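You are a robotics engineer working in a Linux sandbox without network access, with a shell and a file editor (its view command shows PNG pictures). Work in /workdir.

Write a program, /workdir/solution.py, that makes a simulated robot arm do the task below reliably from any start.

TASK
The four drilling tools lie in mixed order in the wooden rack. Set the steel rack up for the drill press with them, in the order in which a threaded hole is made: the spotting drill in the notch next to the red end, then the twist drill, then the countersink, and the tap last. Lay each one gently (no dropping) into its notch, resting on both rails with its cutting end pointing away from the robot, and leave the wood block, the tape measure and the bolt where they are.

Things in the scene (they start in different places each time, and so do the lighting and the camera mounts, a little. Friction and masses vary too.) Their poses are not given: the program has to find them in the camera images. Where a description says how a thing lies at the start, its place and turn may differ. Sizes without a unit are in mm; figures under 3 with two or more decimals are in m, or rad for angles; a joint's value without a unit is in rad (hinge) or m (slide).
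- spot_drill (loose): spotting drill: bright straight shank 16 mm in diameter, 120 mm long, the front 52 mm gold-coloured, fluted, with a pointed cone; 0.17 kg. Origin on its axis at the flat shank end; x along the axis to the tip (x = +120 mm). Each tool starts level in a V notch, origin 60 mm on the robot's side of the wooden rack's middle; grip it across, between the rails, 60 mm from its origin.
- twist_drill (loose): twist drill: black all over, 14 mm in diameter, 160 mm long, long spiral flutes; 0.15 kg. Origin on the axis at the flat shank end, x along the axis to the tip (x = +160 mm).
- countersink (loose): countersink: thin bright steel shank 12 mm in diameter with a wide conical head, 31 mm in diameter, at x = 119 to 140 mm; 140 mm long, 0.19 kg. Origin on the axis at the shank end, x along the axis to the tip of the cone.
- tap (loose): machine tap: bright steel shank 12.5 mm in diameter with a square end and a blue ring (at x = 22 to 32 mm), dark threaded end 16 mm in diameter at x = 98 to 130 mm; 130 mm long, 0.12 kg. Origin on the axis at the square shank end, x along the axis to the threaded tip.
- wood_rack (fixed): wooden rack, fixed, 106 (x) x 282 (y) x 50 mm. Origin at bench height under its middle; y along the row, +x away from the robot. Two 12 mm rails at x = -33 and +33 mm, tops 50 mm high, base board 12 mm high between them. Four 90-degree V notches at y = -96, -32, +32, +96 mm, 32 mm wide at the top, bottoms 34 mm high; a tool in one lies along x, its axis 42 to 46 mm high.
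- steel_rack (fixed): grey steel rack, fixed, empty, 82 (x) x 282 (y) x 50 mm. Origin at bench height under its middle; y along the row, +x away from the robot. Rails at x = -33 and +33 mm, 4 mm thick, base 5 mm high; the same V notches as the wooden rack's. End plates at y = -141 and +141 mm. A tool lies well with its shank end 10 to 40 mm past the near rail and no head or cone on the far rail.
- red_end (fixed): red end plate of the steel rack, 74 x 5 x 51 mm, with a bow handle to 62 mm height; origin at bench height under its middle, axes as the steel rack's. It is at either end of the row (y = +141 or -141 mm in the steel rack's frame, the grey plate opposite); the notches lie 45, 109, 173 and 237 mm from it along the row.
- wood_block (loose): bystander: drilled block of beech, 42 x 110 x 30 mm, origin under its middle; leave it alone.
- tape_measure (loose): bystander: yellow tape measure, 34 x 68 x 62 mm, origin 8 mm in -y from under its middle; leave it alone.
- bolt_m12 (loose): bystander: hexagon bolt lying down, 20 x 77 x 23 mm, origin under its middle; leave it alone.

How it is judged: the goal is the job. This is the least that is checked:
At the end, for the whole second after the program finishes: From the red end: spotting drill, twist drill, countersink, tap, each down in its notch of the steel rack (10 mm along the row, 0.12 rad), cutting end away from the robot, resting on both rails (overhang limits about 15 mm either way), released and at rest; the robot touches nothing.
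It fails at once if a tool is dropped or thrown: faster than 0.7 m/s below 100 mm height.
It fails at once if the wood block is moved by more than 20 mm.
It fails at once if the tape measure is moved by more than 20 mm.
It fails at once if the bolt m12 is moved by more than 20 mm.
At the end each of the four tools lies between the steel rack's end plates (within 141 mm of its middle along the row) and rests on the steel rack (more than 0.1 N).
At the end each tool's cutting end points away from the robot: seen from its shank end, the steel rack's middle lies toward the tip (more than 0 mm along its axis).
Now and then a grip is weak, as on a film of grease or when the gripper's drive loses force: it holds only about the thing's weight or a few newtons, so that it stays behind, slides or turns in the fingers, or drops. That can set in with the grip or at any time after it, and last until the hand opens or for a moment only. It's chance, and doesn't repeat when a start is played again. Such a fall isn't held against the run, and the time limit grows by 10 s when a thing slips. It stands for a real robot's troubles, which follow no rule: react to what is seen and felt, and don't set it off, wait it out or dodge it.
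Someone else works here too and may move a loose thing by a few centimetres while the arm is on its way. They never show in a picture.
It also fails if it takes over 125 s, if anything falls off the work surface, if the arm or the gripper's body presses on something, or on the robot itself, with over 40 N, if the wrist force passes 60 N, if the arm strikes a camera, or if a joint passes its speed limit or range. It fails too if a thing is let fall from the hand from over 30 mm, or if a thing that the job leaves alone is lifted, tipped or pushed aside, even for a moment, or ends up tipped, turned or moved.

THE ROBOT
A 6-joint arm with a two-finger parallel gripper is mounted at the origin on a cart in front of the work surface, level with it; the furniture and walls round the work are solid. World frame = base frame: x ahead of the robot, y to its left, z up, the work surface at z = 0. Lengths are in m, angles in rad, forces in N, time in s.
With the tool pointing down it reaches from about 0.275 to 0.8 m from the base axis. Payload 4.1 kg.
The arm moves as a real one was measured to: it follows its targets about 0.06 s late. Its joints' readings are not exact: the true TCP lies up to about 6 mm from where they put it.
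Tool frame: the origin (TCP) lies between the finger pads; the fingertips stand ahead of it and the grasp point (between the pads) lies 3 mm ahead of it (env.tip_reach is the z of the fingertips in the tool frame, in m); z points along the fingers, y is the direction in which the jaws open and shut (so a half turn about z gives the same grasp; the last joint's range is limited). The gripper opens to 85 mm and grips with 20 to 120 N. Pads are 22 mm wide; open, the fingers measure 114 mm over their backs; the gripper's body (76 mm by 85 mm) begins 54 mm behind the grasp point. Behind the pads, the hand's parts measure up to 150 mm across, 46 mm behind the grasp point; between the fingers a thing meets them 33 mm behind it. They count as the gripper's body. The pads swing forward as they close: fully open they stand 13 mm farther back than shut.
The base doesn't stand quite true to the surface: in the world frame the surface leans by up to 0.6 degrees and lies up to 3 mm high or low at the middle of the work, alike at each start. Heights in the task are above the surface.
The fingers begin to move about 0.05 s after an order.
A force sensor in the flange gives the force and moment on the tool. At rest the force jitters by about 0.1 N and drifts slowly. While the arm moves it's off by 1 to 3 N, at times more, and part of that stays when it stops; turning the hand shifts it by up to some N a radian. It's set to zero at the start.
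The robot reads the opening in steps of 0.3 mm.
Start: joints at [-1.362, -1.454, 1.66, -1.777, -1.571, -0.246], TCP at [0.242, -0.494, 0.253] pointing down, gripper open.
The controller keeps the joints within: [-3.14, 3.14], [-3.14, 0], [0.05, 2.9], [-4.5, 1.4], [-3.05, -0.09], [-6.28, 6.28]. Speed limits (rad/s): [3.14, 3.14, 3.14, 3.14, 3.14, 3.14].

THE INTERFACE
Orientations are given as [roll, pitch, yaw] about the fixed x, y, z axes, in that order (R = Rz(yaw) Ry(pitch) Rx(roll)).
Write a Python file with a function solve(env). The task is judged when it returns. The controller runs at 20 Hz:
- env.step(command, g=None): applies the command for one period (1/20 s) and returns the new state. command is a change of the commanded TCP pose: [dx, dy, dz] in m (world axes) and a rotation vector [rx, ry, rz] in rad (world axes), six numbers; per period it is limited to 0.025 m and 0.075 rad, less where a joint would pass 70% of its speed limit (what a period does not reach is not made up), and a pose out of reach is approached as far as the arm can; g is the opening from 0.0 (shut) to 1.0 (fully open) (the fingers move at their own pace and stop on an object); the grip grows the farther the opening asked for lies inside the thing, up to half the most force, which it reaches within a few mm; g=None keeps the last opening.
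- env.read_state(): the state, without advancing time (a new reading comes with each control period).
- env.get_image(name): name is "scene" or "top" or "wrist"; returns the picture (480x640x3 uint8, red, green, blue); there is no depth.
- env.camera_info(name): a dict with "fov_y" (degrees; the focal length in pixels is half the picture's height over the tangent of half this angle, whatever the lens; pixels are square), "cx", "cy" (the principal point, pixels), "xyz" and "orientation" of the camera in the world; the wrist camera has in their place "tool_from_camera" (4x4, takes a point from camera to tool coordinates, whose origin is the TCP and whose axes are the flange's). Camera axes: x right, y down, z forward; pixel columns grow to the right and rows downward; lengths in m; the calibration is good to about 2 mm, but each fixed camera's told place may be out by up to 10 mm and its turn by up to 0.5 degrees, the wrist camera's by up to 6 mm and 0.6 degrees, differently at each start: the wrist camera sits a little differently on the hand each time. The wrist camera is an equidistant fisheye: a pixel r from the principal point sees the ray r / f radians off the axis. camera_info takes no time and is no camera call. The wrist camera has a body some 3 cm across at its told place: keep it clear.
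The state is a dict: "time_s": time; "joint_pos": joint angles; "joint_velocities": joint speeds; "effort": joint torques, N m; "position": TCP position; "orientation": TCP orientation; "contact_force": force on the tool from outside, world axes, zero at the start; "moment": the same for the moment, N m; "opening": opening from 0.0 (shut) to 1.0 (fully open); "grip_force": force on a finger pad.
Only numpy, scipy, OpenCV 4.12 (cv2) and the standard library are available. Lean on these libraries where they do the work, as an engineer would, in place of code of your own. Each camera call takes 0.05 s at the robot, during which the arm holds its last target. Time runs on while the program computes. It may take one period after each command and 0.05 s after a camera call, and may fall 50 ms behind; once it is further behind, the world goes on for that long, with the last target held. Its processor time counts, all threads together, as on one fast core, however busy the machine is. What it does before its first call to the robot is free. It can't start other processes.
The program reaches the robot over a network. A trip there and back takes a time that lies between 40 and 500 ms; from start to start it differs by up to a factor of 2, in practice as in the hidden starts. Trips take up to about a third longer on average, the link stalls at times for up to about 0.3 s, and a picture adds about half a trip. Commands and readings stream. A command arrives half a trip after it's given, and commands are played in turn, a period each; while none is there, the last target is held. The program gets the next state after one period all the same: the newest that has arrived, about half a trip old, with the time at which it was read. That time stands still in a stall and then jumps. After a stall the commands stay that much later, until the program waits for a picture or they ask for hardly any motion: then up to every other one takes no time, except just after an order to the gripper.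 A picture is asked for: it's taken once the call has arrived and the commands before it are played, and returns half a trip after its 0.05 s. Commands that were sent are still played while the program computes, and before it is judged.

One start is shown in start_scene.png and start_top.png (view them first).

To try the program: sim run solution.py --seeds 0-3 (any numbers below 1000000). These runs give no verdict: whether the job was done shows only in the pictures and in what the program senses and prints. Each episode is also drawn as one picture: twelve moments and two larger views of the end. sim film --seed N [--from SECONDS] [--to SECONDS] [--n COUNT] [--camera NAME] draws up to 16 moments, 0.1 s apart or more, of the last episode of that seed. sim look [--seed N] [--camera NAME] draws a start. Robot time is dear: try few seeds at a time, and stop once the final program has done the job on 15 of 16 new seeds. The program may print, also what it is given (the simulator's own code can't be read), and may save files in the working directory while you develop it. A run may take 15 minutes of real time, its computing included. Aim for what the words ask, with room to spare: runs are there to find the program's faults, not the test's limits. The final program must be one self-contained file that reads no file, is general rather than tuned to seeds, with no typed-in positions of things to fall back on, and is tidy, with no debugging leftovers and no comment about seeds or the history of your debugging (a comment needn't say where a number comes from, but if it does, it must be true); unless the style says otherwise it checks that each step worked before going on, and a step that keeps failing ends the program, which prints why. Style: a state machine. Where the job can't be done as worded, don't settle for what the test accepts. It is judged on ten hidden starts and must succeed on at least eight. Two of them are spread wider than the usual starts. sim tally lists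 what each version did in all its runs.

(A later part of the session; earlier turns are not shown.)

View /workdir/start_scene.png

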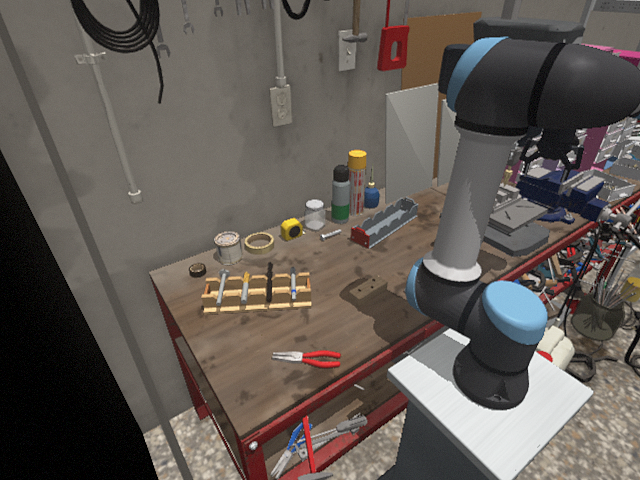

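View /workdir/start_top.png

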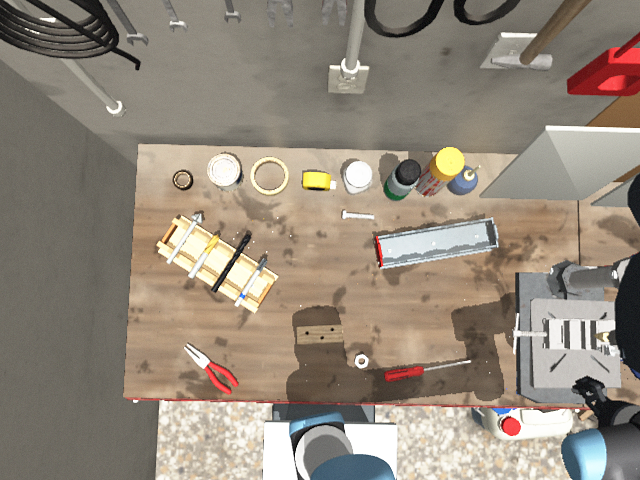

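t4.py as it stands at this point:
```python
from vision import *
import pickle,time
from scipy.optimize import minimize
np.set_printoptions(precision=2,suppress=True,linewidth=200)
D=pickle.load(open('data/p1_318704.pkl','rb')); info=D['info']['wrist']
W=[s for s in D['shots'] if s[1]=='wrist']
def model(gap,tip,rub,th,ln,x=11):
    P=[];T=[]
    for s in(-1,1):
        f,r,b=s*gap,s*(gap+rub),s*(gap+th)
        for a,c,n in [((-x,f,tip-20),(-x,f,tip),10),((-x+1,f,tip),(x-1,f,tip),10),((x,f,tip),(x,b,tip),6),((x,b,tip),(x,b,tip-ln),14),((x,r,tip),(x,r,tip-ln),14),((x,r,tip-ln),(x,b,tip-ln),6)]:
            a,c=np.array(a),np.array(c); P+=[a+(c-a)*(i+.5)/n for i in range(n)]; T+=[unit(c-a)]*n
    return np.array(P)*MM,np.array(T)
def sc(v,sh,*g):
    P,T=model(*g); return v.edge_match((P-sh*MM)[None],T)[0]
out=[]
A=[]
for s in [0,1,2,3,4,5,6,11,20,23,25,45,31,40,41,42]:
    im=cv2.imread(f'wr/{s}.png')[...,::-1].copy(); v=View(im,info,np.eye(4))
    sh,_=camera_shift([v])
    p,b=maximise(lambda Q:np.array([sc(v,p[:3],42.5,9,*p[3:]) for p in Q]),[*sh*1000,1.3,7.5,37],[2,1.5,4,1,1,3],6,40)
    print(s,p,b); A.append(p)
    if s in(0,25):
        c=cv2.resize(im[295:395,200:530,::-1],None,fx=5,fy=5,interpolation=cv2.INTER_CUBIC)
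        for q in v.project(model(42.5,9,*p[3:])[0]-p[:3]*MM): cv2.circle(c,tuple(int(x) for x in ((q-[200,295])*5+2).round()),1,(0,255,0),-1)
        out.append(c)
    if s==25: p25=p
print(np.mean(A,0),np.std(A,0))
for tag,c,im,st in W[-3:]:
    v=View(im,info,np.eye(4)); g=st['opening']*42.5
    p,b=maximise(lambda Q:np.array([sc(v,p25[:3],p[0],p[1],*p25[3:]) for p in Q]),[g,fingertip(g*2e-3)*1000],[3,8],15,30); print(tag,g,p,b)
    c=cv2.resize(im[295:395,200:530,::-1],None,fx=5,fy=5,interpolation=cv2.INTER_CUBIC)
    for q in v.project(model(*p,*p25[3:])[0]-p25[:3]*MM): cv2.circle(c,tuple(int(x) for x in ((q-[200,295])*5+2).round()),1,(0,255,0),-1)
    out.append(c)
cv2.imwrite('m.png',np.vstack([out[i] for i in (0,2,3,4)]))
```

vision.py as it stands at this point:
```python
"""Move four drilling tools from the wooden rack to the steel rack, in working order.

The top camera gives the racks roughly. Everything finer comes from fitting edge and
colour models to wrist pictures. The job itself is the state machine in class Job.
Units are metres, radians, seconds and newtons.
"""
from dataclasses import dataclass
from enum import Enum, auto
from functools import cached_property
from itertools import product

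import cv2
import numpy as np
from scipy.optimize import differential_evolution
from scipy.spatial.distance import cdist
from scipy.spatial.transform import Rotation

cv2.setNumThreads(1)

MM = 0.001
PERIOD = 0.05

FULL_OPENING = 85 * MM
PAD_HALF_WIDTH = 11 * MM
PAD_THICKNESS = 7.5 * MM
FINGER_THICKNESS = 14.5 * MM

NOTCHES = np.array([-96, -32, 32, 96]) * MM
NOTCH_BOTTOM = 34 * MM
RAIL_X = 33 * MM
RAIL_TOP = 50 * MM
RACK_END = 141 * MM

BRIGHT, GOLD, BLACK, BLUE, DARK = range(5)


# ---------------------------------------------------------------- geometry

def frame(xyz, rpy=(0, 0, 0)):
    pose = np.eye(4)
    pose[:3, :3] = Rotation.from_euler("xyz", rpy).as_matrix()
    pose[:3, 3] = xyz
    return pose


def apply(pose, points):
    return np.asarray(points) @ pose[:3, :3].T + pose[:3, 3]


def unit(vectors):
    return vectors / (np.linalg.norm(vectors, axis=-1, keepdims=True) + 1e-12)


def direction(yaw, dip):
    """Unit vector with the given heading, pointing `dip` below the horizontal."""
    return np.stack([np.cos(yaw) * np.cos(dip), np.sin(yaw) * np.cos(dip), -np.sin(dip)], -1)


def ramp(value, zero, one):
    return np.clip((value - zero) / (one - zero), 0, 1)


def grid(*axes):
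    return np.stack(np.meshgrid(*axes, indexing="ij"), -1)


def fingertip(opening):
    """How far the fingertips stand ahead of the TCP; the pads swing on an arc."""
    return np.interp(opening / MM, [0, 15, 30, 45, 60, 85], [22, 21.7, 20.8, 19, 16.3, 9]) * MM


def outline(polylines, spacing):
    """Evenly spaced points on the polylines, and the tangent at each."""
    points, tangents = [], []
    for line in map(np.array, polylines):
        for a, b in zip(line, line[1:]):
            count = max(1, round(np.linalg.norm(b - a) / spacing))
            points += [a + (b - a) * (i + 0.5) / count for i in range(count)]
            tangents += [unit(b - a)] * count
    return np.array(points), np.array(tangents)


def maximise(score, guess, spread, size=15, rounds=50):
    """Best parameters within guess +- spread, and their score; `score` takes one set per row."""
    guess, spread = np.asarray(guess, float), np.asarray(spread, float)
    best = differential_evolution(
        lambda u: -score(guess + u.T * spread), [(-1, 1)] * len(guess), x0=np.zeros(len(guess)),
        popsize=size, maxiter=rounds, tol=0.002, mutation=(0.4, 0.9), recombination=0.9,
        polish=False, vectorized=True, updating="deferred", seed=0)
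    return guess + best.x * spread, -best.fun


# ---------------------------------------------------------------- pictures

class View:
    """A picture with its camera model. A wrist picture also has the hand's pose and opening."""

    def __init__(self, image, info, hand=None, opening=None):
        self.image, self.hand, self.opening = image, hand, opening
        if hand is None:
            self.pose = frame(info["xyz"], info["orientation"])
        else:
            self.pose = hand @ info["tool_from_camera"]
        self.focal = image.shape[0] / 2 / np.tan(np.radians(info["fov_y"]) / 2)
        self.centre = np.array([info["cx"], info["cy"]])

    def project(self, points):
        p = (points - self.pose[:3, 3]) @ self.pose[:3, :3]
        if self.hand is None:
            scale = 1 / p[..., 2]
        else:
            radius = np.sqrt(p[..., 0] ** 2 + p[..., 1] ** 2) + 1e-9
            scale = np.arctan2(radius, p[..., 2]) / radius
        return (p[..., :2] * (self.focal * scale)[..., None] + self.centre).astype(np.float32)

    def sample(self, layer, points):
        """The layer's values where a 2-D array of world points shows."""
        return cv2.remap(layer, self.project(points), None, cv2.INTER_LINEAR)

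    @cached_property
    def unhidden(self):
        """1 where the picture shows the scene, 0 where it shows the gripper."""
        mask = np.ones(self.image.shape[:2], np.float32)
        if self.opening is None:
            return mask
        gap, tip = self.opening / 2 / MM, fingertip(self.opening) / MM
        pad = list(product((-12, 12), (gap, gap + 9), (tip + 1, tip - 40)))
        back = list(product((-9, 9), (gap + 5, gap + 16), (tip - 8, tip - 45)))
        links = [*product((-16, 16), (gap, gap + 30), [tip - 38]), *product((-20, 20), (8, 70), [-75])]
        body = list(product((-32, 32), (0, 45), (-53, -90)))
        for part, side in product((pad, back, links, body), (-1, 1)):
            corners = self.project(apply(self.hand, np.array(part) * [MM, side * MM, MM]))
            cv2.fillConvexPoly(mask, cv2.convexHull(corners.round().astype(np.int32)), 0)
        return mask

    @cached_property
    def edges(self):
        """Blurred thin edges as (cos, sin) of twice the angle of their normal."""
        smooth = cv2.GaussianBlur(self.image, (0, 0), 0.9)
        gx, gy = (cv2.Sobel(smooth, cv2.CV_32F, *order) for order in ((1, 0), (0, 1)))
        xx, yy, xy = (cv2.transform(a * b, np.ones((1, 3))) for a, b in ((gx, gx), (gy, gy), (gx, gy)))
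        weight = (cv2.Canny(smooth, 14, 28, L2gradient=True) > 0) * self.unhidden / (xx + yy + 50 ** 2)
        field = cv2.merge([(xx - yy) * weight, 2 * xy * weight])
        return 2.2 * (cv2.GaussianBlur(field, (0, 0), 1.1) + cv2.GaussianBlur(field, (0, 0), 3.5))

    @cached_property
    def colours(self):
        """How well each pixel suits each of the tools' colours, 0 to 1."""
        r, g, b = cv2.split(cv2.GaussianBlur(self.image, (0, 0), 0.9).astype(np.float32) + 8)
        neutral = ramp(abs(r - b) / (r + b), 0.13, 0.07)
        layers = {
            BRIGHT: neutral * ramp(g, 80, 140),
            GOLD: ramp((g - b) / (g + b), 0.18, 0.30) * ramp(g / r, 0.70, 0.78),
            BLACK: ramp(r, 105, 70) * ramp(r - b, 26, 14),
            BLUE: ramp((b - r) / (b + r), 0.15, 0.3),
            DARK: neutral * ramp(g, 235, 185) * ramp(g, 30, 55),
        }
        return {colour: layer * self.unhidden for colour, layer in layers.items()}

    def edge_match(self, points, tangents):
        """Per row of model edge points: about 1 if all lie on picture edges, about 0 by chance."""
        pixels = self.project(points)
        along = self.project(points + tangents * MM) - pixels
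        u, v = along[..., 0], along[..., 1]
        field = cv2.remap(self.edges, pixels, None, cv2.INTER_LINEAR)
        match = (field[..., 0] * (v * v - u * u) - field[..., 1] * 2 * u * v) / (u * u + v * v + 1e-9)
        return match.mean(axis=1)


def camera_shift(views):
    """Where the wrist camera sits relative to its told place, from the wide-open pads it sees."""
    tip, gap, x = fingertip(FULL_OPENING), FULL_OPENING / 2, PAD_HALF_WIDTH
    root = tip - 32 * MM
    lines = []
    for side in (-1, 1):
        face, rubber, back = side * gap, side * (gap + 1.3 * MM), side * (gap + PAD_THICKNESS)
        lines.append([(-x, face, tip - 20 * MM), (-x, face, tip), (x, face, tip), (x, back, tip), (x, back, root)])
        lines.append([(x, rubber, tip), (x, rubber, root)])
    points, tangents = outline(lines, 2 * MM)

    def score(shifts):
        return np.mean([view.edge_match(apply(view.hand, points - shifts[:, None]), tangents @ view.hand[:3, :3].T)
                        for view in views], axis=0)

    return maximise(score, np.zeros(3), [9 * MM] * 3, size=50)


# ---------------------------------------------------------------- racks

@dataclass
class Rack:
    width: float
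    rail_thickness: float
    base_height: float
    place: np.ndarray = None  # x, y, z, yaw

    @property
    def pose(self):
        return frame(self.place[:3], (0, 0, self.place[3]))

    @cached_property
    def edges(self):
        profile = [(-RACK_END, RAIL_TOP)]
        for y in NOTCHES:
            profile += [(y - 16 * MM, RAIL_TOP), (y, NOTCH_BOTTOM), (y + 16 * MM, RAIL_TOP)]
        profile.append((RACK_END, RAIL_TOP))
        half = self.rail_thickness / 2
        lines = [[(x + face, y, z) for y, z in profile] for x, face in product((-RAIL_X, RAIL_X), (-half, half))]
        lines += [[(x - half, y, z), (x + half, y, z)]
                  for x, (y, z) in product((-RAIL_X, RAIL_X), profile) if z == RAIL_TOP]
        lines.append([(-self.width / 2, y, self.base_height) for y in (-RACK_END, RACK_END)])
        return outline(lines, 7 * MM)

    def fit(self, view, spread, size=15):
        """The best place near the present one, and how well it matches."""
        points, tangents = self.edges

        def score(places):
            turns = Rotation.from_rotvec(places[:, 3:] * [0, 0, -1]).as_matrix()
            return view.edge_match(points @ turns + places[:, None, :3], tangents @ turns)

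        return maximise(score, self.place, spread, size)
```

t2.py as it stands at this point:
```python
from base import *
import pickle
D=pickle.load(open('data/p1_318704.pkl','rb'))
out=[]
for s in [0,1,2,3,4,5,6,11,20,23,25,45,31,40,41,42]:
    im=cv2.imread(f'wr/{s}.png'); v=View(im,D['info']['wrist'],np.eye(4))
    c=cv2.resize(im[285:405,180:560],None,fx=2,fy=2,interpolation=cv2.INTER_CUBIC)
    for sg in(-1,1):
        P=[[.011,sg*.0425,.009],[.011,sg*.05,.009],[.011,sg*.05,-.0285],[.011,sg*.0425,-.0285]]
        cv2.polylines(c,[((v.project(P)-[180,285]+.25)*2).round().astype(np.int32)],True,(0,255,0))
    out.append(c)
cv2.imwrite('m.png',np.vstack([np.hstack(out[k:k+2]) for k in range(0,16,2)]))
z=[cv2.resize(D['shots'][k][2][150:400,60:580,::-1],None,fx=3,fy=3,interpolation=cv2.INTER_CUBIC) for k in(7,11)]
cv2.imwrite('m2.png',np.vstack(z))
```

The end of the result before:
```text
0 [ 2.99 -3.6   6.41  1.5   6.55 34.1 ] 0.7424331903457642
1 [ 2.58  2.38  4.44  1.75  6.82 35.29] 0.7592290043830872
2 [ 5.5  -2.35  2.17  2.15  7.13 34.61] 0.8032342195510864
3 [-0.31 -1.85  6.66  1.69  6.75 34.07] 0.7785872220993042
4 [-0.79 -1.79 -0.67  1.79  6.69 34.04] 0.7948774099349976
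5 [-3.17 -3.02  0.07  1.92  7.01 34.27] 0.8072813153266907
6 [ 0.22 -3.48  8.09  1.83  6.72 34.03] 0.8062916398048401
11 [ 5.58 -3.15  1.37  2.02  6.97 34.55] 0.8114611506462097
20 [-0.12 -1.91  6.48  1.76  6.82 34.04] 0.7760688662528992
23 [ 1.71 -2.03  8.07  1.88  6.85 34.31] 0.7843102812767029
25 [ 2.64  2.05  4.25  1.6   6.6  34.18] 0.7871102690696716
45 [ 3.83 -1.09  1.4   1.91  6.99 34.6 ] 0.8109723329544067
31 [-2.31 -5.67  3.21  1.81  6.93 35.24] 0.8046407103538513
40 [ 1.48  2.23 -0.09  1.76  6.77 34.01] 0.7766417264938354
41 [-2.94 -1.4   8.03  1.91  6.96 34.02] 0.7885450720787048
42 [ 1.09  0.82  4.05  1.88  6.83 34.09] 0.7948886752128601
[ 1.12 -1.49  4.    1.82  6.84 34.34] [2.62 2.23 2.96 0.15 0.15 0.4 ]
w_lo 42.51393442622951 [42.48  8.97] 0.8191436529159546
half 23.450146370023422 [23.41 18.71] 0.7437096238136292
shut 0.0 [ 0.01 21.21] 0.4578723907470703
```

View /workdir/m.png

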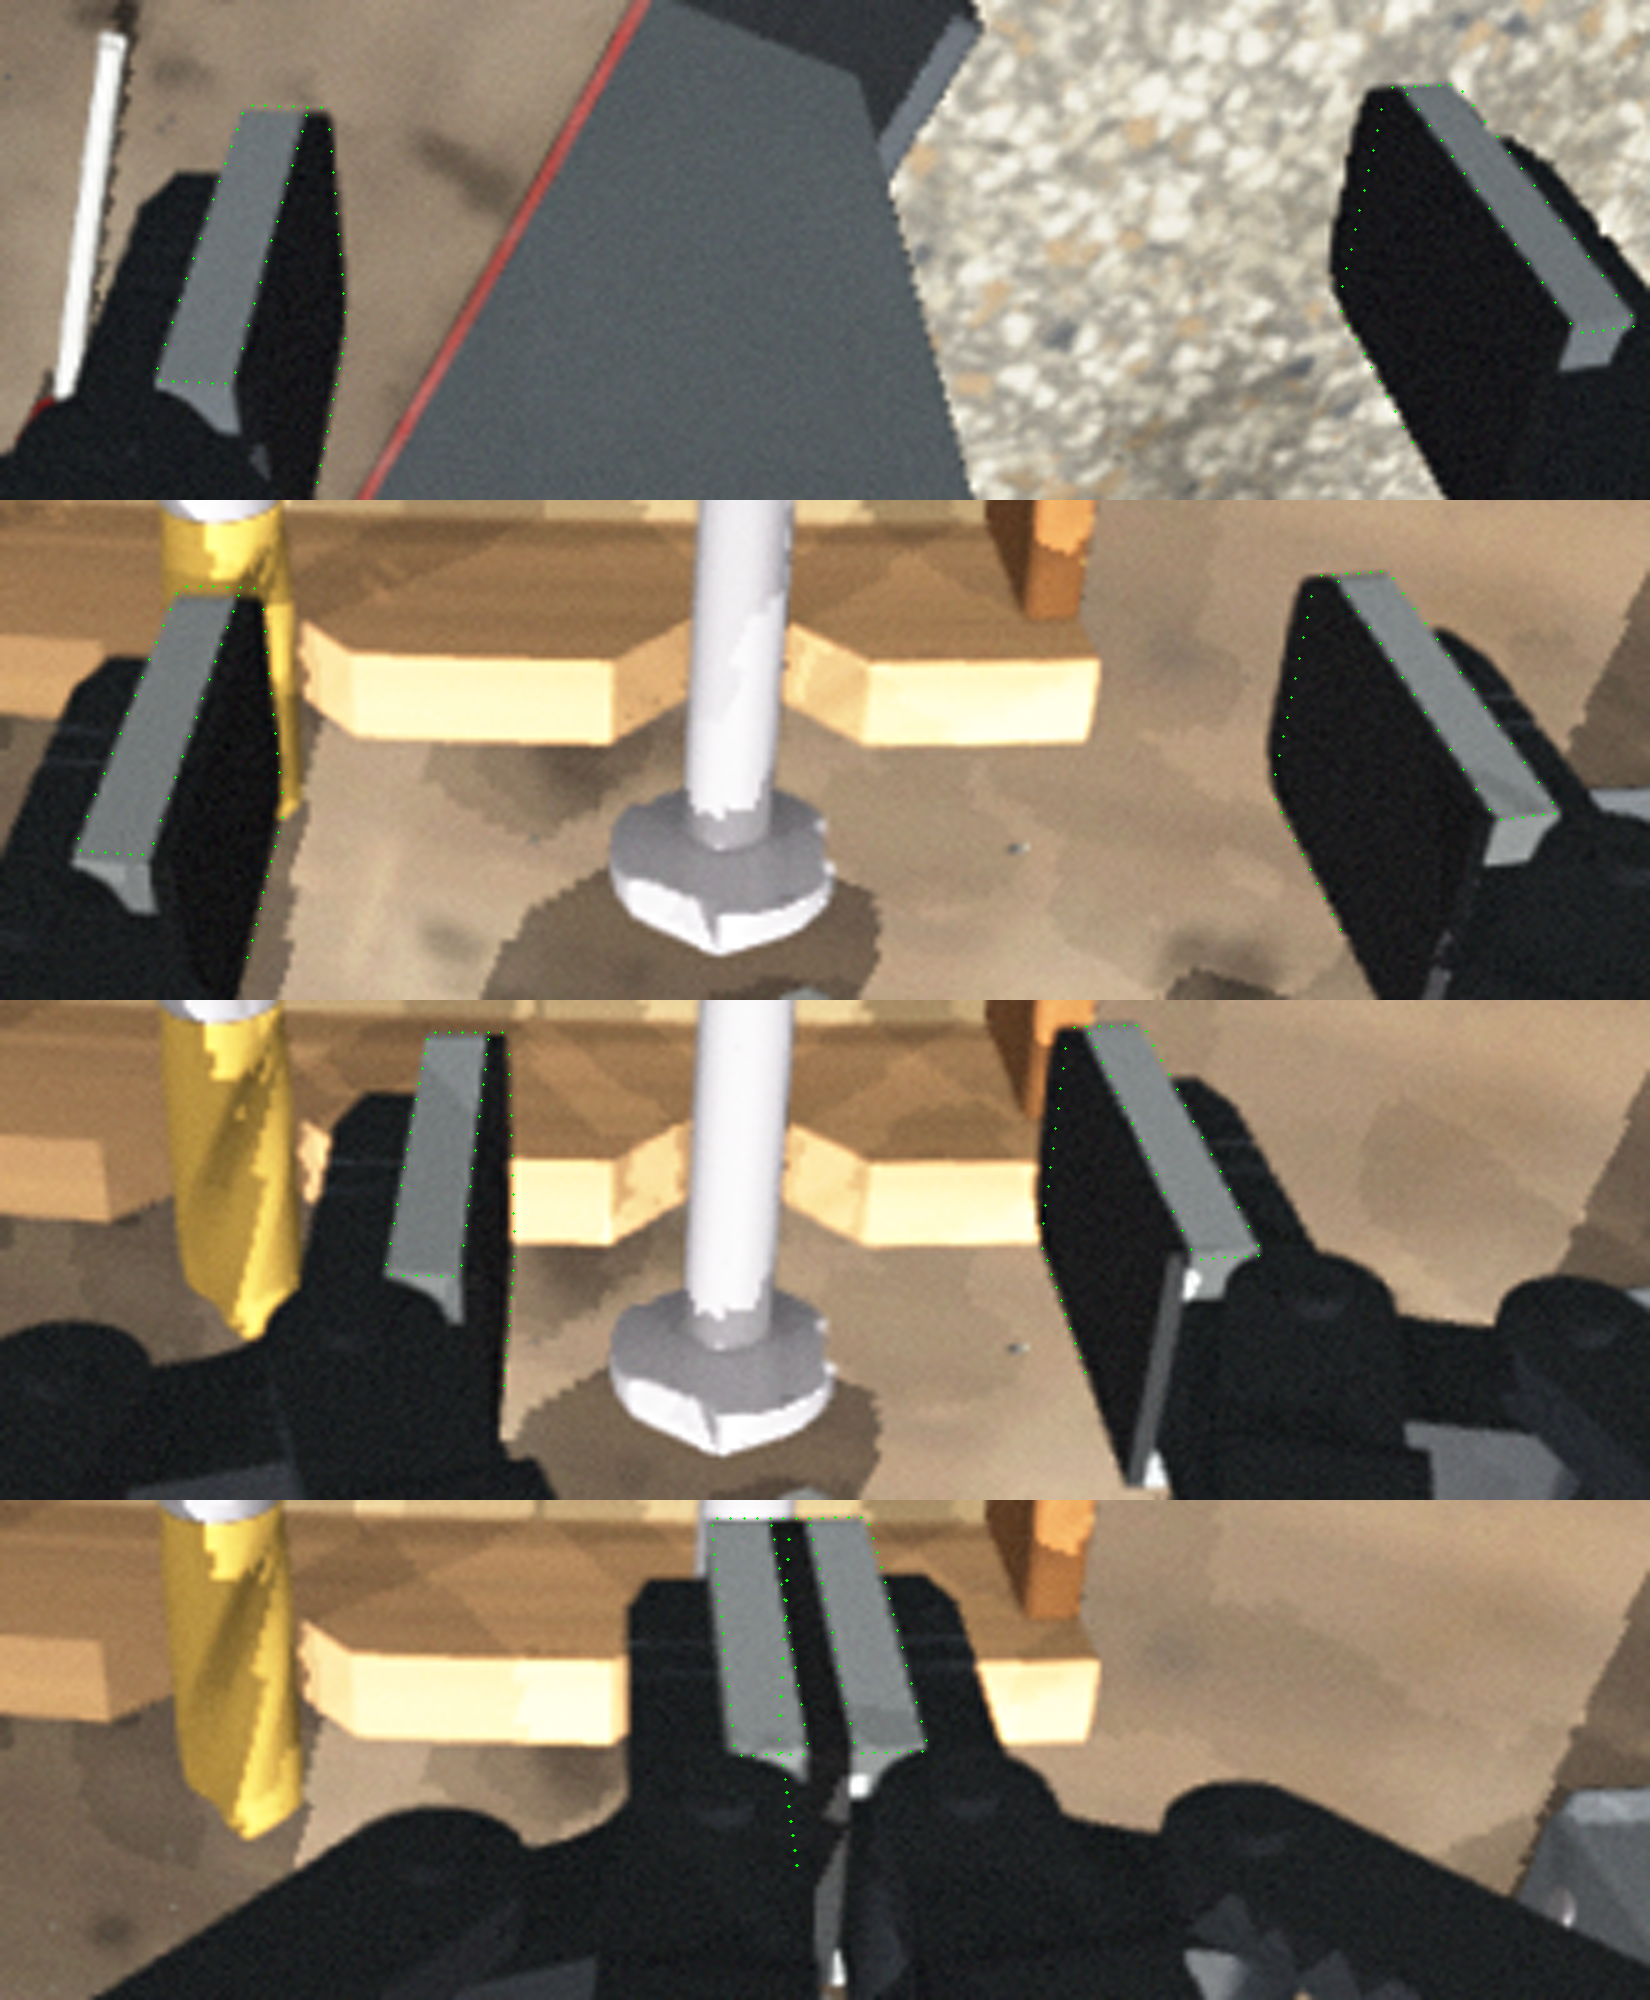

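```bash
cd /workdir; sed -n '1,/^def sc/p' t4.py > t5.py; cat >> t5.py <<'E'
    P,T=model(*g); return v.edge_match((P-sh*MM)[None],T)[0]
V=[View(cv2.imread(f'wr/{s}.png')[...,::-1].copy(),info,np.eye(4)) for s in [0,1,2,3,4,5,6,11,20,23,25,45,31,40,41,42]]
S0=[camera_shift([v])[0] for v in V]
for rub,gr,ln,x in product((1.8,2.2,2.6),(4.9,5.2),(34.3,35.2),(10.5,11,11.5)):
    P,T=model(42.5,9,rub,rub+gr,ln,x)
    R=[maximise(lambda Q:v.edge_match(P-Q[:,None],T),s,[.002,.001,.005],15,30) for v,s in zip(V,S0)]
    print(rub,gr,ln,x,np.mean([r[0] for r in R],0)*1000,round(np.mean([r[1] for r in R]),3))
E
python3 t5.py | awk '{print $NF,$0}' | sort -r | head -12
```

```text
0.819 2.2 4.9 34.3 10.5 [ 1.16 -1.53  3.26] 0.819
0.817 2.2 5.2 34.3 10.5 [ 1.33 -1.57  3.1 ] 0.817
0.809 2.2 5.2 35.2 10.5 [ 1.33 -1.57  2.8 ] 0.809
0.809 2.2 4.9 35.2 10.5 [ 1.16 -1.52  2.95] 0.809
0.807 1.8 5.2 34.3 10.5 [ 0.84 -1.47  3.76] 0.807
0.801 2.6 4.9 34.3 10.5 [ 1.66 -1.64  2.6 ] 0.801
0.799 1.8 5.2 35.2 10.5 [ 0.84 -1.46  3.31] 0.799
0.798 1.8 4.9 34.3 10.5 [ 0.66 -1.43  3.95] 0.798
0.791 2.6 5.2 34.3 10.5 [ 1.85 -1.7   2.37] 0.791
0.791 2.6 4.9 35.2 10.5 [ 1.67 -1.64  2.22] 0.791
0.789 1.8 4.9 35.2 10.5 [ 0.66 -1.43  3.37] 0.789
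0.786 1.8 4.9 34.3 11 [ 1.   -1.46  4.22] 0.786
```

```bash
cd /workdir; python3 - <<'E'
s=open('vision.py').read()
s=s[:s.index('def camera_shift')]
s=s.replace('''        links = [*product((-16, 16), (gap, gap + 30), [tip - 38]), *product((-20, 20), (8, 70), [-75])]
        body = list(product((-32, 32), (0, 45), (-53, -90)))
        for part, side in product((pad, back, links, body), (-1, 1)):
            corners = self.project(apply(self.hand, np.array(part) * [MM, side * MM, MM]))
            cv2.fillConvexPoly(mask, cv2.convexHull(corners.round().astype(np.int32)), 0)
        return mask
''','''        links = [*product((-14, 14), (gap + 2, gap + 30), [tip - 39]), *product((-20, 20), (8, 66), [-75])]
        body = list(product((-30, 30), (0, 45), (-70, -90)))
        for part, side in product((pad, back, links, body), (-1, 1)):
            self.blank(mask, apply(self.hand, np.array(part) * [MM, side * MM, MM]))
        return mask
''')
s=s.replace('''    @cached_property
    def unhidden''','''    def blank(self, mask, points):
        """Clear the mask where the convex hull of the world points shows."""
        cv2.fillConvexPoly(mask, cv2.convexHull(self.project(points).round().astype(np.int32)), 0)

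    @cached_property
    def unhidden''')
s=s.replace("PAD_THICKNESS = 7.5","PAD_THICKNESS = 7.3")
s=s.replace('''def ramp(''','''def wrap(angle):
    return (angle + np.pi) % (2 * np.pi) - np.pi


def hand_pose(place):
    """Tool frame for (x, y, z, yaw, dip): a held tool points that way, the camera is over its shank."""
    return frame(place[:3], (0, place[4], place[3])) @ np.diag([-1, 1, -1, 1])


def ramp(''')
s=s.replace('''BRIGHT, GOLD''','''GRIP_MARK = 60 * MM       # a tool's place is that of its axis this far from the shank end
GRASP_DEPTH = 3 * MM      # the grasp point, ahead of the TCP
HOVER = 0.13              # TCP height for close looks and for carrying
OVERVIEW = 0.23           # TCP height for wide looks
OPEN_SPACE = np.array([0.35, 0.0])  # side steps go toward this point in front of the robot
MAX_TRIES = 5

BRIGHT, GOLD''',1)
s+='''def camera_shift(views):
    """Where the wrist camera sits relative to its told place, from the wide-open pads it sees."""
    tip, gap, x = fingertip(FULL_OPENING), FULL_OPENING / 2, 10.5 * MM
    root = tip - 34.5 * MM
    lines = []
    for side in (-1, 1):
        face, rubber, back = side * gap, side * (gap + 2.2 * MM), side * (gap + PAD_THICKNESS)
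        lines.append([(-x, face, tip - 20 * MM), (-x, face, tip), (x, face, tip), (x, back, tip),
                      (x, back, root), (x, rubber, root), (x, rubber, tip)])
    points, tangents = outline(lines, 2 * MM)

    def score(shifts):
        return np.mean([view.edge_match(apply(view.hand, points - shifts[:, None]), tangents @ view.hand[:3, :3].T)
                        for view in views], axis=0)

    return maximise(score, best_on_grid(score, np.zeros(3), [9 * MM] * 3, (15, 15, 5)), [2 * MM, 2 * MM, 5 * MM])


# ---------------------------------------------------------------- racks

@dataclass(eq=False)
class Rack:
    name: str
    width: float
    rail_thickness: float
    base_height: float
    end_height: float
    end_inside: float         # from the middle to the inner face of an end piece
    place: np.ndarray = None  # x, y, z, yaw

    @property
    def pose(self):
        return frame(self.place[:3], (0, 0, self.place[3]))

    @cached_property
    def edges(self):
        """The rails' top edges and the base's near edge, in the rack's frame."""
        profile = [(-RACK_END, RAIL_TOP)]
        for y in NOTCHES:
            profile += [(y - 16 * MM, RAIL_TOP), (y, NOTCH_BOTTOM), (y + 16 * MM, RAIL_TOP)]
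        profile.append((RACK_END, RAIL_TOP))
        half = self.rail_thickness / 2
        lines = [[(x + face, y, z) for y, z in profile] for x, face in product((-RAIL_X, RAIL_X), (-half, half))]
        lines += [[(x - half, y, z), (x + half, y, z)]
                  for x, (y, z) in product((-RAIL_X, RAIL_X), profile) if z == RAIL_TOP]
        lines.append([(-self.width / 2, y, self.base_height) for y in (-RACK_END, RACK_END)])
        return outline(lines, 7 * MM)

    def surface(self):
        """World points on the rack's upward faces."""
        base = grid(np.linspace(-0.5, 0.5, 15) * self.width, np.linspace(-1, 1, 45) * RACK_END, [self.base_height])
        ends = grid(np.linspace(-37, 37, 12) * MM,
                    np.outer((-1, 1), (self.end_inside, RACK_END + 3 * MM)).ravel(), [self.end_height])
        return apply(self.pose, np.vstack([self.edges[0], base.reshape(-1, 3), ends.reshape(-1, 3)]))

    def fit(self, view, rough):
        """Measure the rack's place in the view. False, and no change, if the model doesn't match."""
        points, tangents = self.edges

        def score(places, stride=1):
            turns = Rotation.from_rotvec(places[:, 3:] * [0, 0, -1]).as_matrix()
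            return view.edge_match(points[::stride] @ turns + places[:, None, :3], tangents[::stride] @ turns)

        if rough:
            guess = best_on_grid(lambda places: score(places, 3), self.place,
                                 [40 * MM, 40 * MM, 0, 0.16], (41, 17, 1, 17))
            place, match = maximise(score, guess, [6 * MM, 10 * MM, 14 * MM, 0.03], size=25)
        else:
            place, match = maximise(score, self.place, [4 * MM, 4 * MM, 4 * MM, 0.015])
        if match > 0.25:
            self.place = place
        return match > 0.25


def locate_racks(view, wood, steel):
    """Place both racks roughly by colour. Returns the sign of the red end's y, or 0 if one isn't seen."""
    cell = 4 * MM
    cells = grid(np.arange(0.22, 0.76, cell), np.arange(-0.50, 0.56, cell), [0.03])[:, :, 0]
    r, g, b = cv2.split(view.sample(view.image, cells).astype(np.float32) + 1)
    warmth = (r - b) / (r + b)
    grey = (warmth < 0.07) & (warmth > -0.2)
    red = (r > 1.9 * g) & (r > 1.9 * b)
    pine = ((warmth > 0.07) & (g - b > 0.62 * (r - b))) | (g > 1.45 * np.median(g))
    offsets = grid(*[np.arange(-44, 45) * cell] * 2, [0])[:, :, 0]

    def box(points, yaw, width, length, y=0.0):
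        local = apply(frame((0, -y, 0), (0, 0, -yaw)), points)
        return (abs(local[..., 0]) < width / 2) & (abs(local[..., 1]) < length / 2)

    def contrast(mask, plus, minus):
        kernel = plus / plus.sum() - minus / minus.sum()
        return cv2.filter2D(mask.astype(np.float32), -1, kernel, borderType=cv2.BORDER_CONSTANT)

    def filled(mask, yaw, rack):
        inner = box(offsets, yaw, rack.width, 2 * RACK_END)
        return contrast(mask, inner, box(offsets, yaw, rack.width + 0.036, 2 * RACK_END + 0.036) & ~inner)

    def redder_end(yaw):
        return contrast(red, *(box(offsets, yaw, 0.074, 0.024, y) for y in (RACK_END, -RACK_END)))

    def place(rack, score):
        yaws = np.radians(np.arange(-72, 73, 4))
        scores = np.array([score(yaw) for yaw in yaws])
        k, i, j = np.unravel_index(scores.argmax(), scores.shape)
        rack.place = np.array([*cells[i, j, :2], 0, yaws[k]])
        return scores.max(), (i, j)

    steel_score, at = place(steel, lambda yaw: filled(grey, yaw, steel) + 2 * np.minimum(abs(redder_end(yaw)), 0.15))
    redness = redder_end(steel.place[3])[at]
    pine &= ~box(cells - steel.place[:3], steel.place[3], 0.1, 0.3)
    wood_score, _ = place(wood, lambda yaw: filled(pine, yaw, wood))
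    return int(np.sign(redness)) if steel_score > 0.5 and wood_score > 0.15 and abs(redness) > 0.03 else 0


# ---------------------------------------------------------------- tools

class Tool:
    """A solid of revolution. Its parts are (from, to, first radius, last radius, colour), in mm.

    A place is (x, y, z, yaw, dip): where the grip mark is, and where the cutting end points.
    """

    def __init__(self, name, parts, set_back=0.0):
        self.name = name
        self.set_back = set_back  # a nose-heavy tool is laid this much nearer the robot
        self.radius, self.length = parts[0][2] * MM, parts[-1][1] * MM
        self.rest_height = NOTCH_BOTTOM + self.radius * np.sqrt(2)
        self.place = None         # None while it isn't known
        self.notch = None         # y of its notch in the steel rack
        sides = [[(x0 * MM, side * r0 * MM, 0), (x1 * MM, side * r1 * MM, 0)]
                 for (x0, x1, r0, r1, _), side in product(parts, (-1, 1))]
        self.sides = outline(sides, 5 * MM)
        self.rim = outline([[(0, self.radius * np.sin(a), self.radius * np.cos(a)) for a in np.linspace(-1, 1, 6)]], 1)
        self.patches = []         # colour, points that have it, points beside them that should not
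        for x0, x1, r0, r1, colour in parts:
            if r0 == r1:
                xs = np.linspace(x0 + 1, x1 - 1, max(3, (x1 - x0) // 8))
                inside, beside = (grid(xs, (-y, y), [0]).reshape(-1, 3) * MM for y in (0.62 * r0, r0 + 3))
                self.patches.append((colour, inside, beside))

    def points(self, view, places, *shapes):
        """Shapes given as (along the tool, across the line of sight, toward the camera), as world vectors."""
        axis = direction(places[:, 3], places[:, 4])
        across = unit(np.cross(view.pose[:3, 3] - places[:, :3], axis))
        basis = np.stack([axis, across, np.cross(axis, across)], 1)
        return (places[:, :3] - GRIP_MARK * axis)[:, None], basis

    def match(self, views, places):
        """For each place, how well the pictures show this tool there: about 1 at best."""
        total = 0
        for view in views:
            origin, basis = self.points(view, places)
            sides, rim = (view.edge_match(origin + points @ basis, tangents @ basis)
                          for points, tangents in (self.sides, self.rim))

            def share(colour, points):
                return view.sample(view.colours[colour], origin + points @ basis).mean(axis=1)

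            inside = np.array([share(colour, points) for colour, points, _ in self.patches])
            beside = np.array([share(colour, points) for colour, _, points in self.patches])
            end = grid(np.array([1, 3, 6, 10]) * MM, [0], [0]).reshape(-1, 3)
            butt = share(self.patches[0][0], end) - share(self.patches[0][0], -end)
            total += (0.45 * sides + 0.05 * rim + 0.08 * butt
                      + 0.2 * inside.mean(axis=0) + 0.25 * inside.min(axis=0) - 0.2 * beside.mean(axis=0))
        return total / len(views)

    def fit(self, views, guess, reach):
        """The best place within `reach` of the guess, and its match."""
        return maximise(lambda places: self.match(views, places), guess, reach * np.array([1, 1, 1.2, 10, 25]))

    def candidates(self, view, count=5):
        """The likeliest distinct level places in the view, on the bench or at the height of the rails."""
        cells = grid(np.arange(-0.24, 0.2, 4 * MM), np.arange(-0.3, 0.3, 4 * MM), [0])[:, :, 0]
        cells = apply(view.hand, cells).reshape(-1, 3)

        def shows(colour, points):
            u, v = view.project(points).round().astype(int).T
            layer = np.pad(view.colours[colour], 1)
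            return layer[np.clip(v + 1, 0, layer.shape[0] - 1), np.clip(u + 1, 0, layer.shape[1] - 1)] > 0.3

        cells = np.vstack([cells * [1, 1, 0] + [0, 0, z] for z in (self.radius, self.rest_height)])
        cells = cells[shows(self.patches[0][0], cells)]
        turns = grid(np.radians(np.arange(-180, 180, 5)), [0]).reshape(-1, 2)
        places = np.hstack([np.repeat(cells, len(turns), axis=0), np.tile(turns, (len(cells), 1))])
        for (colour, inside, _), at in product(self.patches[::-1], (0.3, 0.7)):
            along = np.quantile(inside[:, 0], at) - GRIP_MARK
            places = places[shows(colour, places[:, :3] + along * direction(places[:, 3], places[:, 4]))]
        scores = np.hstack([[], *(self.match([view], places[i:i + 2000]) for i in range(0, len(places), 2000))])
        places, best = places[np.argsort(-scores)], []
        while len(places) and len(best) < count:
            best.append(places[0])
            apart = np.linalg.norm(places[:, :2] - best[-1][:2], axis=1) > 15 * MM
            places = places[apart | (abs(wrap(places[:, 3] - best[-1][3])) > 0.3)]
        return best

    def axis_points(self, place):
        along = np.linspace(0, self.length, 25) - GRIP_MARK
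        return place[:3] + along[:, None] * direction(*place[3:])

    def surface(self):
        """World points along the tool's flanks, at the height of its top."""
        points = self.sides[0] - [GRIP_MARK, 0, 0]
        points[:, 2] = abs(points[:, 1])
        return apply(frame(self.place[:3], (0, self.place[4], self.place[3])), points)


def make_tools():
    """The tools in working order."""
    return [
        Tool("spotting drill", [(0, 68, 8, 8, BRIGHT), (68, 113, 8, 8, GOLD), (113, 120, 8, 0, GOLD)]),
        Tool("twist drill", [(0, 60, 7, 7, BLACK), (60, 130, 7, 7, BLACK), (130, 156, 7, 7, BLACK),
                             (156, 160, 7, 0, BLACK)], set_back=1 * MM),
        Tool("countersink", [(0, 119, 6, 6, BRIGHT), (121, 127, 15, 15, BRIGHT), (127, 140, 14, 0, BRIGHT)],
             set_back=2 * MM),
        Tool("tap", [(0, 22, 6.25, 6.25, BRIGHT), (22, 32, 6.25, 6.25, BLUE), (32, 98, 6.25, 6.25, BRIGHT),
                     (98, 130, 8, 8, DARK)]),
    ]
'''
s=s.replace('''

# ---------------------------------------------------------------- pictures''','''

def best_on_grid(score, guess, spread, counts):
    """The best node of a regular grid over guess +- spread."""
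    nodes = guess + grid(*(np.linspace(-s, s, n) for s, n in zip(spread, counts))).reshape(-1, len(counts))
    return nodes[score(nodes).argmax()]


# ---------------------------------------------------------------- pictures''')
s=s.replace('''    def points(self, view, places, *shapes):
        """Shapes given as (along the tool, across the line of sight, toward the camera), as world vectors."""
        axis = direction(places[:, 3], places[:, 4])
        across = unit(np.cross(view.pose[:3, 3] - places[:, :3], axis))
        basis = np.stack([axis, across, np.cross(axis, across)], 1)
        return (places[:, :3] - GRIP_MARK * axis)[:, None], basis

''','').replace('''        total = 0
        for view in views:
            origin, basis = self.points(view, places)
''','''        axis = direction(places[:, 3], places[:, 4])
        origin = (places[:, :3] - GRIP_MARK * axis)[:, None]
        total = 0
        for view in views:
            # Model coordinates run along the tool, across the line of sight and toward the camera.
            across = unit(np.cross(view.pose[:3, 3] - places[:, :3], axis))
            basis = np.stack([axis, across, np.cross(axis, across)], 1)
''')
open('vision.py','w').write(s)
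E
cat > draw.py <<'E'
import cv2,numpy as np
def draw_tool(o,v,t,pl,col=(0,255,0)):
    from vision import direction,unit
    a=direction(pl[3],pl[4]); c=unit(np.cross(v.pose[:3,3]-pl[:3],a)); B=np.stack([a,c,np.cross(a,c)])
    for p in v.project(pl[:3]-.06*a+np.vstack([t.sides[0],t.rim[0]])@B): cv2.circle(o,tuple(int(round(x)) for x in p),1,col,-1)
E
cat > t6.py <<'E'
from vision import *
from draw import *
import pickle,time
np.set_printoptions(precision=4,suppress=True,linewidth=200)
D=pickle.load(open('data/p1_318704.pkl','rb')); info=D['info']['wrist']
W=[s for s in D['shots'] if s[1]=='wrist']
H=lambda st: frame(st['position'],st['orientation'])
sh,_=camera_shift([View(im,info,H(st)) for _,_,im,st in W[:2]]); print(sh,_)
info['tool_from_camera'][:3,3]+=sh
V=[View(im,info,H(st),st['opening']*.085) for _,_,im,st in W]
wood=Rack('w',.106,.012,.012,.05,.125);steel=Rack('s',.082,.004,.005,.062,.138)
print(locate_racks(View(D['shots'][0][2],D['info']['top']),wood,steel),wood.place,steel.place)
t=time.process_time(); print(steel.fit(V[1],True),steel.place,wood.fit(V[4],True),wood.place,time.process_time()-t)
O=[v.image[...,::-1].copy() for v in V]
for T in make_tools():
    t=time.process_time(); C=T.candidates(V[4]); print(T.name,time.process_time()-t)
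    R=[T.fit([V[4],V[7]],c,.02) for c in C]
    for c,(p,m) in zip(C,R): print('   ',c,apply(np.linalg.inv(wood.pose),p[:3]),p[3:]-[wood.place[3],0],round(m,2))
    p=max(R,key=lambda r:r[1])[0]; print(time.process_time()-t)
    for a in(5,6,7):
        q,m=T.fit(V[a:a+2],p,.008); print('   close',apply(np.linalg.inv(wood.pose),q[:3])-[0,0,T.rest_height],q[3:]-[wood.place[3],0],round(m,2))
    for o,v in zip(O,V): draw_tool(o,v,T,p)
cv2.imwrite('m.png',np.vstack([np.hstack(O[4:6]),np.hstack(O[6:8])]))
E
python3 t6.py
```

View /workdir/m.png

```text
[0.0032 0.002  0.0029] 0.8707361221313477
1 [ 0.532  -0.192   0.      0.2793] [0.552  0.216  0.     0.2094]
True [ 0.5631  0.2291 -0.0044  0.2213] True [ 0.5404 -0.1846 -0.0054  0.2932] 1.7264393580000004
spotting drill 0.6677030420000003
    [ 0.5297 -0.1551  0.0453  0.2618  0.    ] [0.0028 0.0341 0.0317] [-0.024  -0.1766] 0.81
    [ 0.5437 -0.1464  0.008   0.2618  0.    ] [0.0026 0.0341 0.0319] [-0.0226 -0.1712] 0.81
    [ 0.6958 -0.1096  0.0453 -1.309   0.    ] [0.182  0.0294 0.0389] [-1.4821  0.1172] 0.19
    [ 0.7541 -0.0948  0.008  -2.0944  0.    ] [ 0.2519  0.0279 -0.0082] [-2.2658  0.1014] 0.18
    [ 0.7173 -0.111   0.0453 -2.0071  0.    ] [0.2124 0.0232 0.0314] [-2.3303 -0.0195] 0.18
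2.091386815
   close [-0.0005  0.0341 -0.0038] [0.0174 0.0222] 0.79
   close [ 0.0011  0.0335 -0.0038] [-0.008  -0.0356] 0.81
   close [ 0.0002  0.0332 -0.0043] [0.0112 0.0284] 0.71
twist drill 0.09834552999999957
    [ 0.5755 -0.2832  0.007   0.2618  0.    ] [-0.0022 -0.0981  0.0363] [-0.0598  0.1527] 0.73
    [ 0.606  -0.2733  0.007  -2.8798  0.    ] [ 0.0339 -0.1002  0.0312] [-3.2167 -0.1879] 0.73
    [ 0.4858 -0.447   0.007  -3.1416  0.    ] [-0.1279 -0.2431  0.0018] [-3.4428 -0.0163] 0.51
    [ 0.6212 -0.2684  0.007  -2.8798  0.    ] [ 0.0342 -0.1004  0.0305] [-3.2146 -0.1835] 0.73
    [ 0.4352 -0.4466  0.007   0.      0.    ] [-0.1699 -0.2305  0.0022] [-0.2944  0.0097] 0.52
1.690209188999999
   close [-0.0012 -0.0954 -0.0015] [-0.     -0.0244] 0.76
   close [-0.0011 -0.0957 -0.002 ] [-0.0142  0.0317] 0.6
   close [-0.0011 -0.0955 -0.001 ] [-0.0341  0.0405] 0.75
countersink 4.483046270999999
    [ 0.5291 -0.0754  0.006   0.2618  0.    ] [0.0021 0.0994 0.0353] [-0.0562 -0.133 ] 0.87
    [ 0.5137 -0.093   0.0425  0.2618  0.    ] [0.0005 0.0968 0.0419] [-0.0254 -0.0627] 0.88
    [ 0.5495 -0.216   0.0425  0.2618  0.    ] [ 0.0004 -0.0329  0.0375] [-0.033   0.0466] 0.53
    [ 0.7427 -0.0985  0.0425 -1.3963  0.    ] [0.2292 0.0226 0.0388] [-1.6754  0.0327] 0.27
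    [ 0.4704 -0.4646  0.006  -3.0543  0.    ] [-0.1475 -0.241   0.021 ] [-3.1901  0.2521] 0.4
5.885055812000001
   close [-0.0009  0.0996 -0.0047] [0.0399 0.0381] 0.76
   close [ 0.0007  0.0974 -0.0018] [-0.0386 -0.0746] 0.67
   close [ 0.0011  0.0972 -0.0011] [-0.017  -0.0633] 0.86
tap 1.0688956579999989
    [ 0.5495 -0.216   0.0428  0.2618  0.    ] [-0.0001 -0.0328  0.0328] [-0.0093  0.1148] 0.7
    [ 0.7325 -0.106   0.0063  0.7854  0.    ] [ 0.2197  0.0195 -0.0044] [ 0.5351 -0.0834] 0.16
    [ 0.7071 -0.1185  0.0428  0.6981  0.    ] [0.1809 0.0126 0.039 ] [0.4829 0.0933] 0.13
    [ 0.7339 -0.0846  0.0063  2.0944  0.    ] [0.1942 0.0362 0.0037] [1.9807 0.4361] 0.11
    [ 0.7614 -0.1303  0.0063  1.6581  0.    ] [ 0.2271 -0.0171  0.0082] [ 1.4367 -0.4309] 0.11
2.609379894
   close [ 0.0017 -0.0313 -0.0012] [0.0119 0.015 ] 0.82
   close [ 0.0031 -0.031  -0.0037] [0.0133 0.0127] 0.67
   close [ 0.0017 -0.0307 -0.0005] [ 0.0387 -0.0826] 0.67
```

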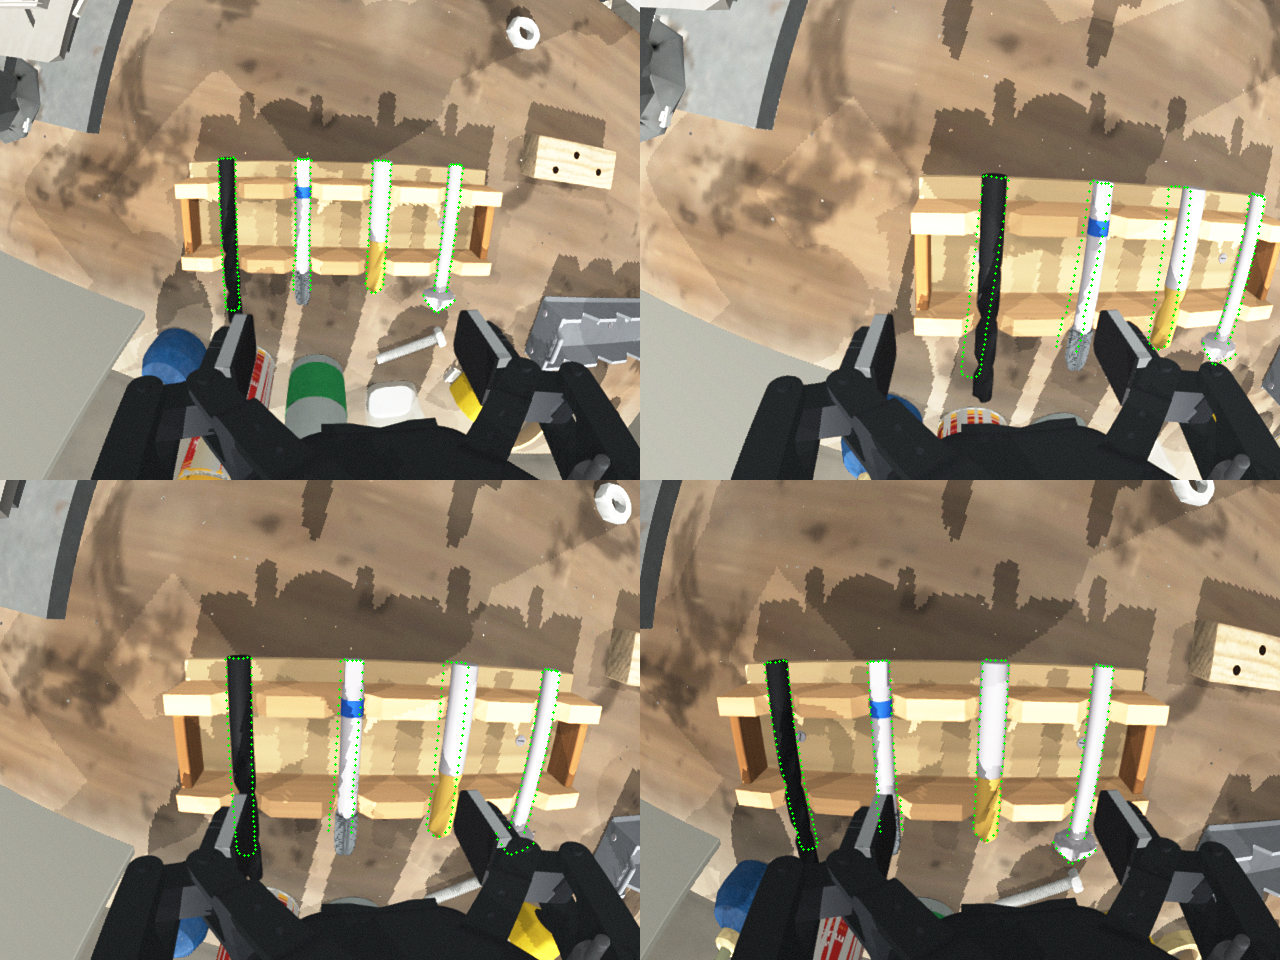

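```bash
cd /workdir; python3 - <<'E'
s=open('vision.py').read()
s=s.replace('''        return maximise(lambda places: self.match(views, places), guess, reach * np.array([1, 1, 1.2, 10, 25]))
''','''        for spread in (reach, 4 * MM):
            guess, match = maximise(lambda places: self.match(views, places), guess,
                                    spread * np.array([1, 1, 1.3, 10, 25]), size=12, rounds=40)
        return guess, match

    def reversed(self, place):
        """The same stretch of space, with the ends swapped."""
        mark = place[:3] + (self.length - 2 * GRIP_MARK) * direction(*place[3:])
        return np.array([*mark, wrap(place[3] + np.pi), -place[4]])
''')
s=s.replace('''        self.rim = outline([[(0, self.radius * np.sin(a), self.radius * np.cos(a)) for a in np.linspace(-1, 1, 6)]], 1)
''','''        rim = [(0, self.radius * np.sin(a), self.radius * np.cos(a)) for a in np.linspace(-1, 1, 6)]
        shank = [[(x, side * self.radius, 0) for x in (0, 40 * MM)] for side in (-1, 1)]
        self.shank = outline([rim, *shank], 4 * MM)
''')
s=s.replace("sides, rim = (view","sides, shank = (view").replace("                          for points, tangents in (self.sides, self.rim))","                            for points, tangents in (self.sides, self.shank))").replace("0.45 * sides + 0.05 * rim + 0.08 * butt","0.4 * sides + 0.15 * shank + 0.05 * butt")
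s=s.replace('''        cells = cells[shows(self.patches[0][0], cells)]
        turns = grid(np.radians(np.arange(-180, 180, 5)), [0]).reshape(-1, 2)
        places = np.hstack([np.repeat(cells, len(turns), axis=0), np.tile(turns, (len(cells), 1))])
''','''        cells = cells[shows(self.patches[0][0], cells)]
        if not len(cells):
            return []
        flanks = grid((-15 * MM, 15 * MM), (-self.radius, self.radius), [0]).reshape(-1, 3)
        places = []
        for yaw in np.radians(np.arange(0, 180, 5)):
            edged = view.edge_match(cells[:, None] + apply(frame((0, 0, 0), (0, 0, yaw)), flanks), direction(yaw, 0))
            bars = cells[edged > 0.2]
            places += [np.hstack([bars, np.tile((heading, 0), (len(bars), 1))]) for heading in (yaw, yaw - np.pi)]
        places = np.vstack(places)
''')
open('vision.py','w').write(s)
E
sed -i 's/t.rim/t.shank/' draw.py
sed -i "s/round(m,2))\$/round(m,2),'rev',round(T.fit(V[a:a+2],T.reversed(q),.008)[1],2) if 'q' in dir() else 0)/" t6.py; sed -i "/for c,(p,m)/s/,'rev'.*/)/" t6.py; python3 t6.py
```

```text
[0.0032 0.002  0.0029] 0.8707361221313477
1 [ 0.532  -0.192   0.      0.2793] [0.552  0.216  0.     0.2094]
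True [ 0.5631  0.2291 -0.0044  0.2213] True [ 0.5404 -0.1846 -0.0054  0.2932] 1.521290493
spotting drill 0.44638094899999947
    [ 0.5437 -0.1464  0.008   0.2618  0.    ] [0.0036 0.0341 0.0313] [-0.0118 -0.076 ] 0.84
    [ 0.5259 -0.1563  0.0453  0.2618  0.    ] [0.0033 0.0341 0.0316] [-0.0113 -0.071 ] 0.84
    [ 0.7564 -0.1277  0.008  -2.0944  0.    ] [ 0.2255 -0.0163  0.0049] [-2.5622 -0.3596] 0.2
    [ 0.7541 -0.0948  0.008  -2.0944  0.    ] [0.244  0.0279 0.0031] [-2.4615 -0.0861] 0.17
    [ 0.7173 -0.111   0.0453 -2.0071  0.    ] [0.21   0.023  0.0339] [-2.3299 -0.0237] 0.17
2.3243094789999996
   close [ 0.0041  0.034  -0.0036] [0.0097 0.014 ] 0.83 rev 0.43
   close [ 0.0042  0.0334 -0.003 ] [0.0033 0.0134] 0.84 rev 0.42
   close [ 0.0002  0.0332 -0.0041] [0.007 0.056] 0.73 rev 0.37
twist drill 0.11068162000000026
    [ 0.5755 -0.2832  0.007   0.2618  0.    ] [-0.002  -0.0982  0.036 ] [-0.0588  0.1515] 0.76
    [ 0.6098 -0.2721  0.007  -2.8798  0.    ] [ 0.0239 -0.0977  0.0383] [-3.1639 -0.0476] 0.72
    [ 0.4858 -0.447   0.007  -3.1416  0.    ] [-0.1397 -0.2401  0.0014] [-3.4391 -0.0087] 0.53
    [ 0.5603 -0.2882  0.007   0.2618  0.    ] [-0.0021 -0.0984  0.0359] [-0.0585  0.1504] 0.76
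    [ 0.4352 -0.4466  0.007   0.      0.    ] [-0.1689 -0.2308  0.002 ] [-0.2882 -0.0051] 0.55
2.4609560870000005
   close [-0.0005 -0.0953 -0.0017] [ 0.0007 -0.0171] 0.79 rev 0.7
   close [-0.0011 -0.0957 -0.0022] [-0.0136  0.0309] 0.63 rev 0.56
   close [-0.0008 -0.0959 -0.0017] [-0.0332  0.0401] 0.77 rev 0.76
countersink 0.9143975350000009
    [ 0.5291 -0.0754  0.006   0.2618  0.    ] [0.0008 0.097  0.0411] [-0.0295 -0.0692] 0.89
    [ 0.5137 -0.093   0.0425  0.2618  0.    ] [0.001  0.0972 0.0406] [-0.0317 -0.0737] 0.89
    [ 0.7974 -0.3836  0.006  -0.4363  0.    ] [ 0.1653 -0.2597  0.0217] [-0.6589 -0.4521] 0.5
    [ 0.7974 -0.3836  0.0425  2.7053  0.    ] [ 0.1745 -0.2717  0.0187] [2.4862 0.3178] 0.5
    [ 0.5495 -0.216   0.0425  0.2618  0.    ] [ 0.0011 -0.0333  0.0356] [-0.0283  0.0337] 0.53
2.561686024
   close [-0.0007  0.0997 -0.0048] [0.0439 0.0403] 0.77 rev 0.48
   close [ 0.001   0.0973 -0.0016] [-0.0351 -0.0688] 0.7 rev 0.48
   close [ 0.0014  0.097  -0.0006] [-0.0116 -0.0512] 0.88 rev 0.44
tap 0.46019434699999806
    [ 0.5495 -0.216   0.0428  0.2618  0.    ] [ 0.0036 -0.0323  0.0345] [0.0084 0.0288] 0.71
    [ 0.7339 -0.0846  0.0063  2.0944  0.    ] [0.2081 0.0272 0.0112] [ 1.942  -0.0229] 0.1
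    [ 0.7614 -0.1303  0.0063  1.6581  0.    ] [ 0.2275 -0.008   0.013 ] [ 1.3904 -0.3923] 0.09
    [ 0.7259 -0.1376  0.0428  1.309   0.    ] [ 0.177  -0.0015  0.0719] [ 1.2074 -0.1366] 0.09
    [ 0.7601 -0.1391  0.0063 -1.2217  0.    ] [ 0.2441 -0.0137 -0.0125] [-1.4991 -0.492 ] 0.09
2.642041117999998
   close [ 0.0022 -0.0312 -0.0019] [0.0106 0.0171] 0.85 rev 0.47
   close [ 0.003  -0.031  -0.0036] [0.0118 0.0184] 0.7 rev 0.38
   close [ 0.0028 -0.0301  0.0011] [ 0.0194 -0.0446] 0.71 rev 0.38
```

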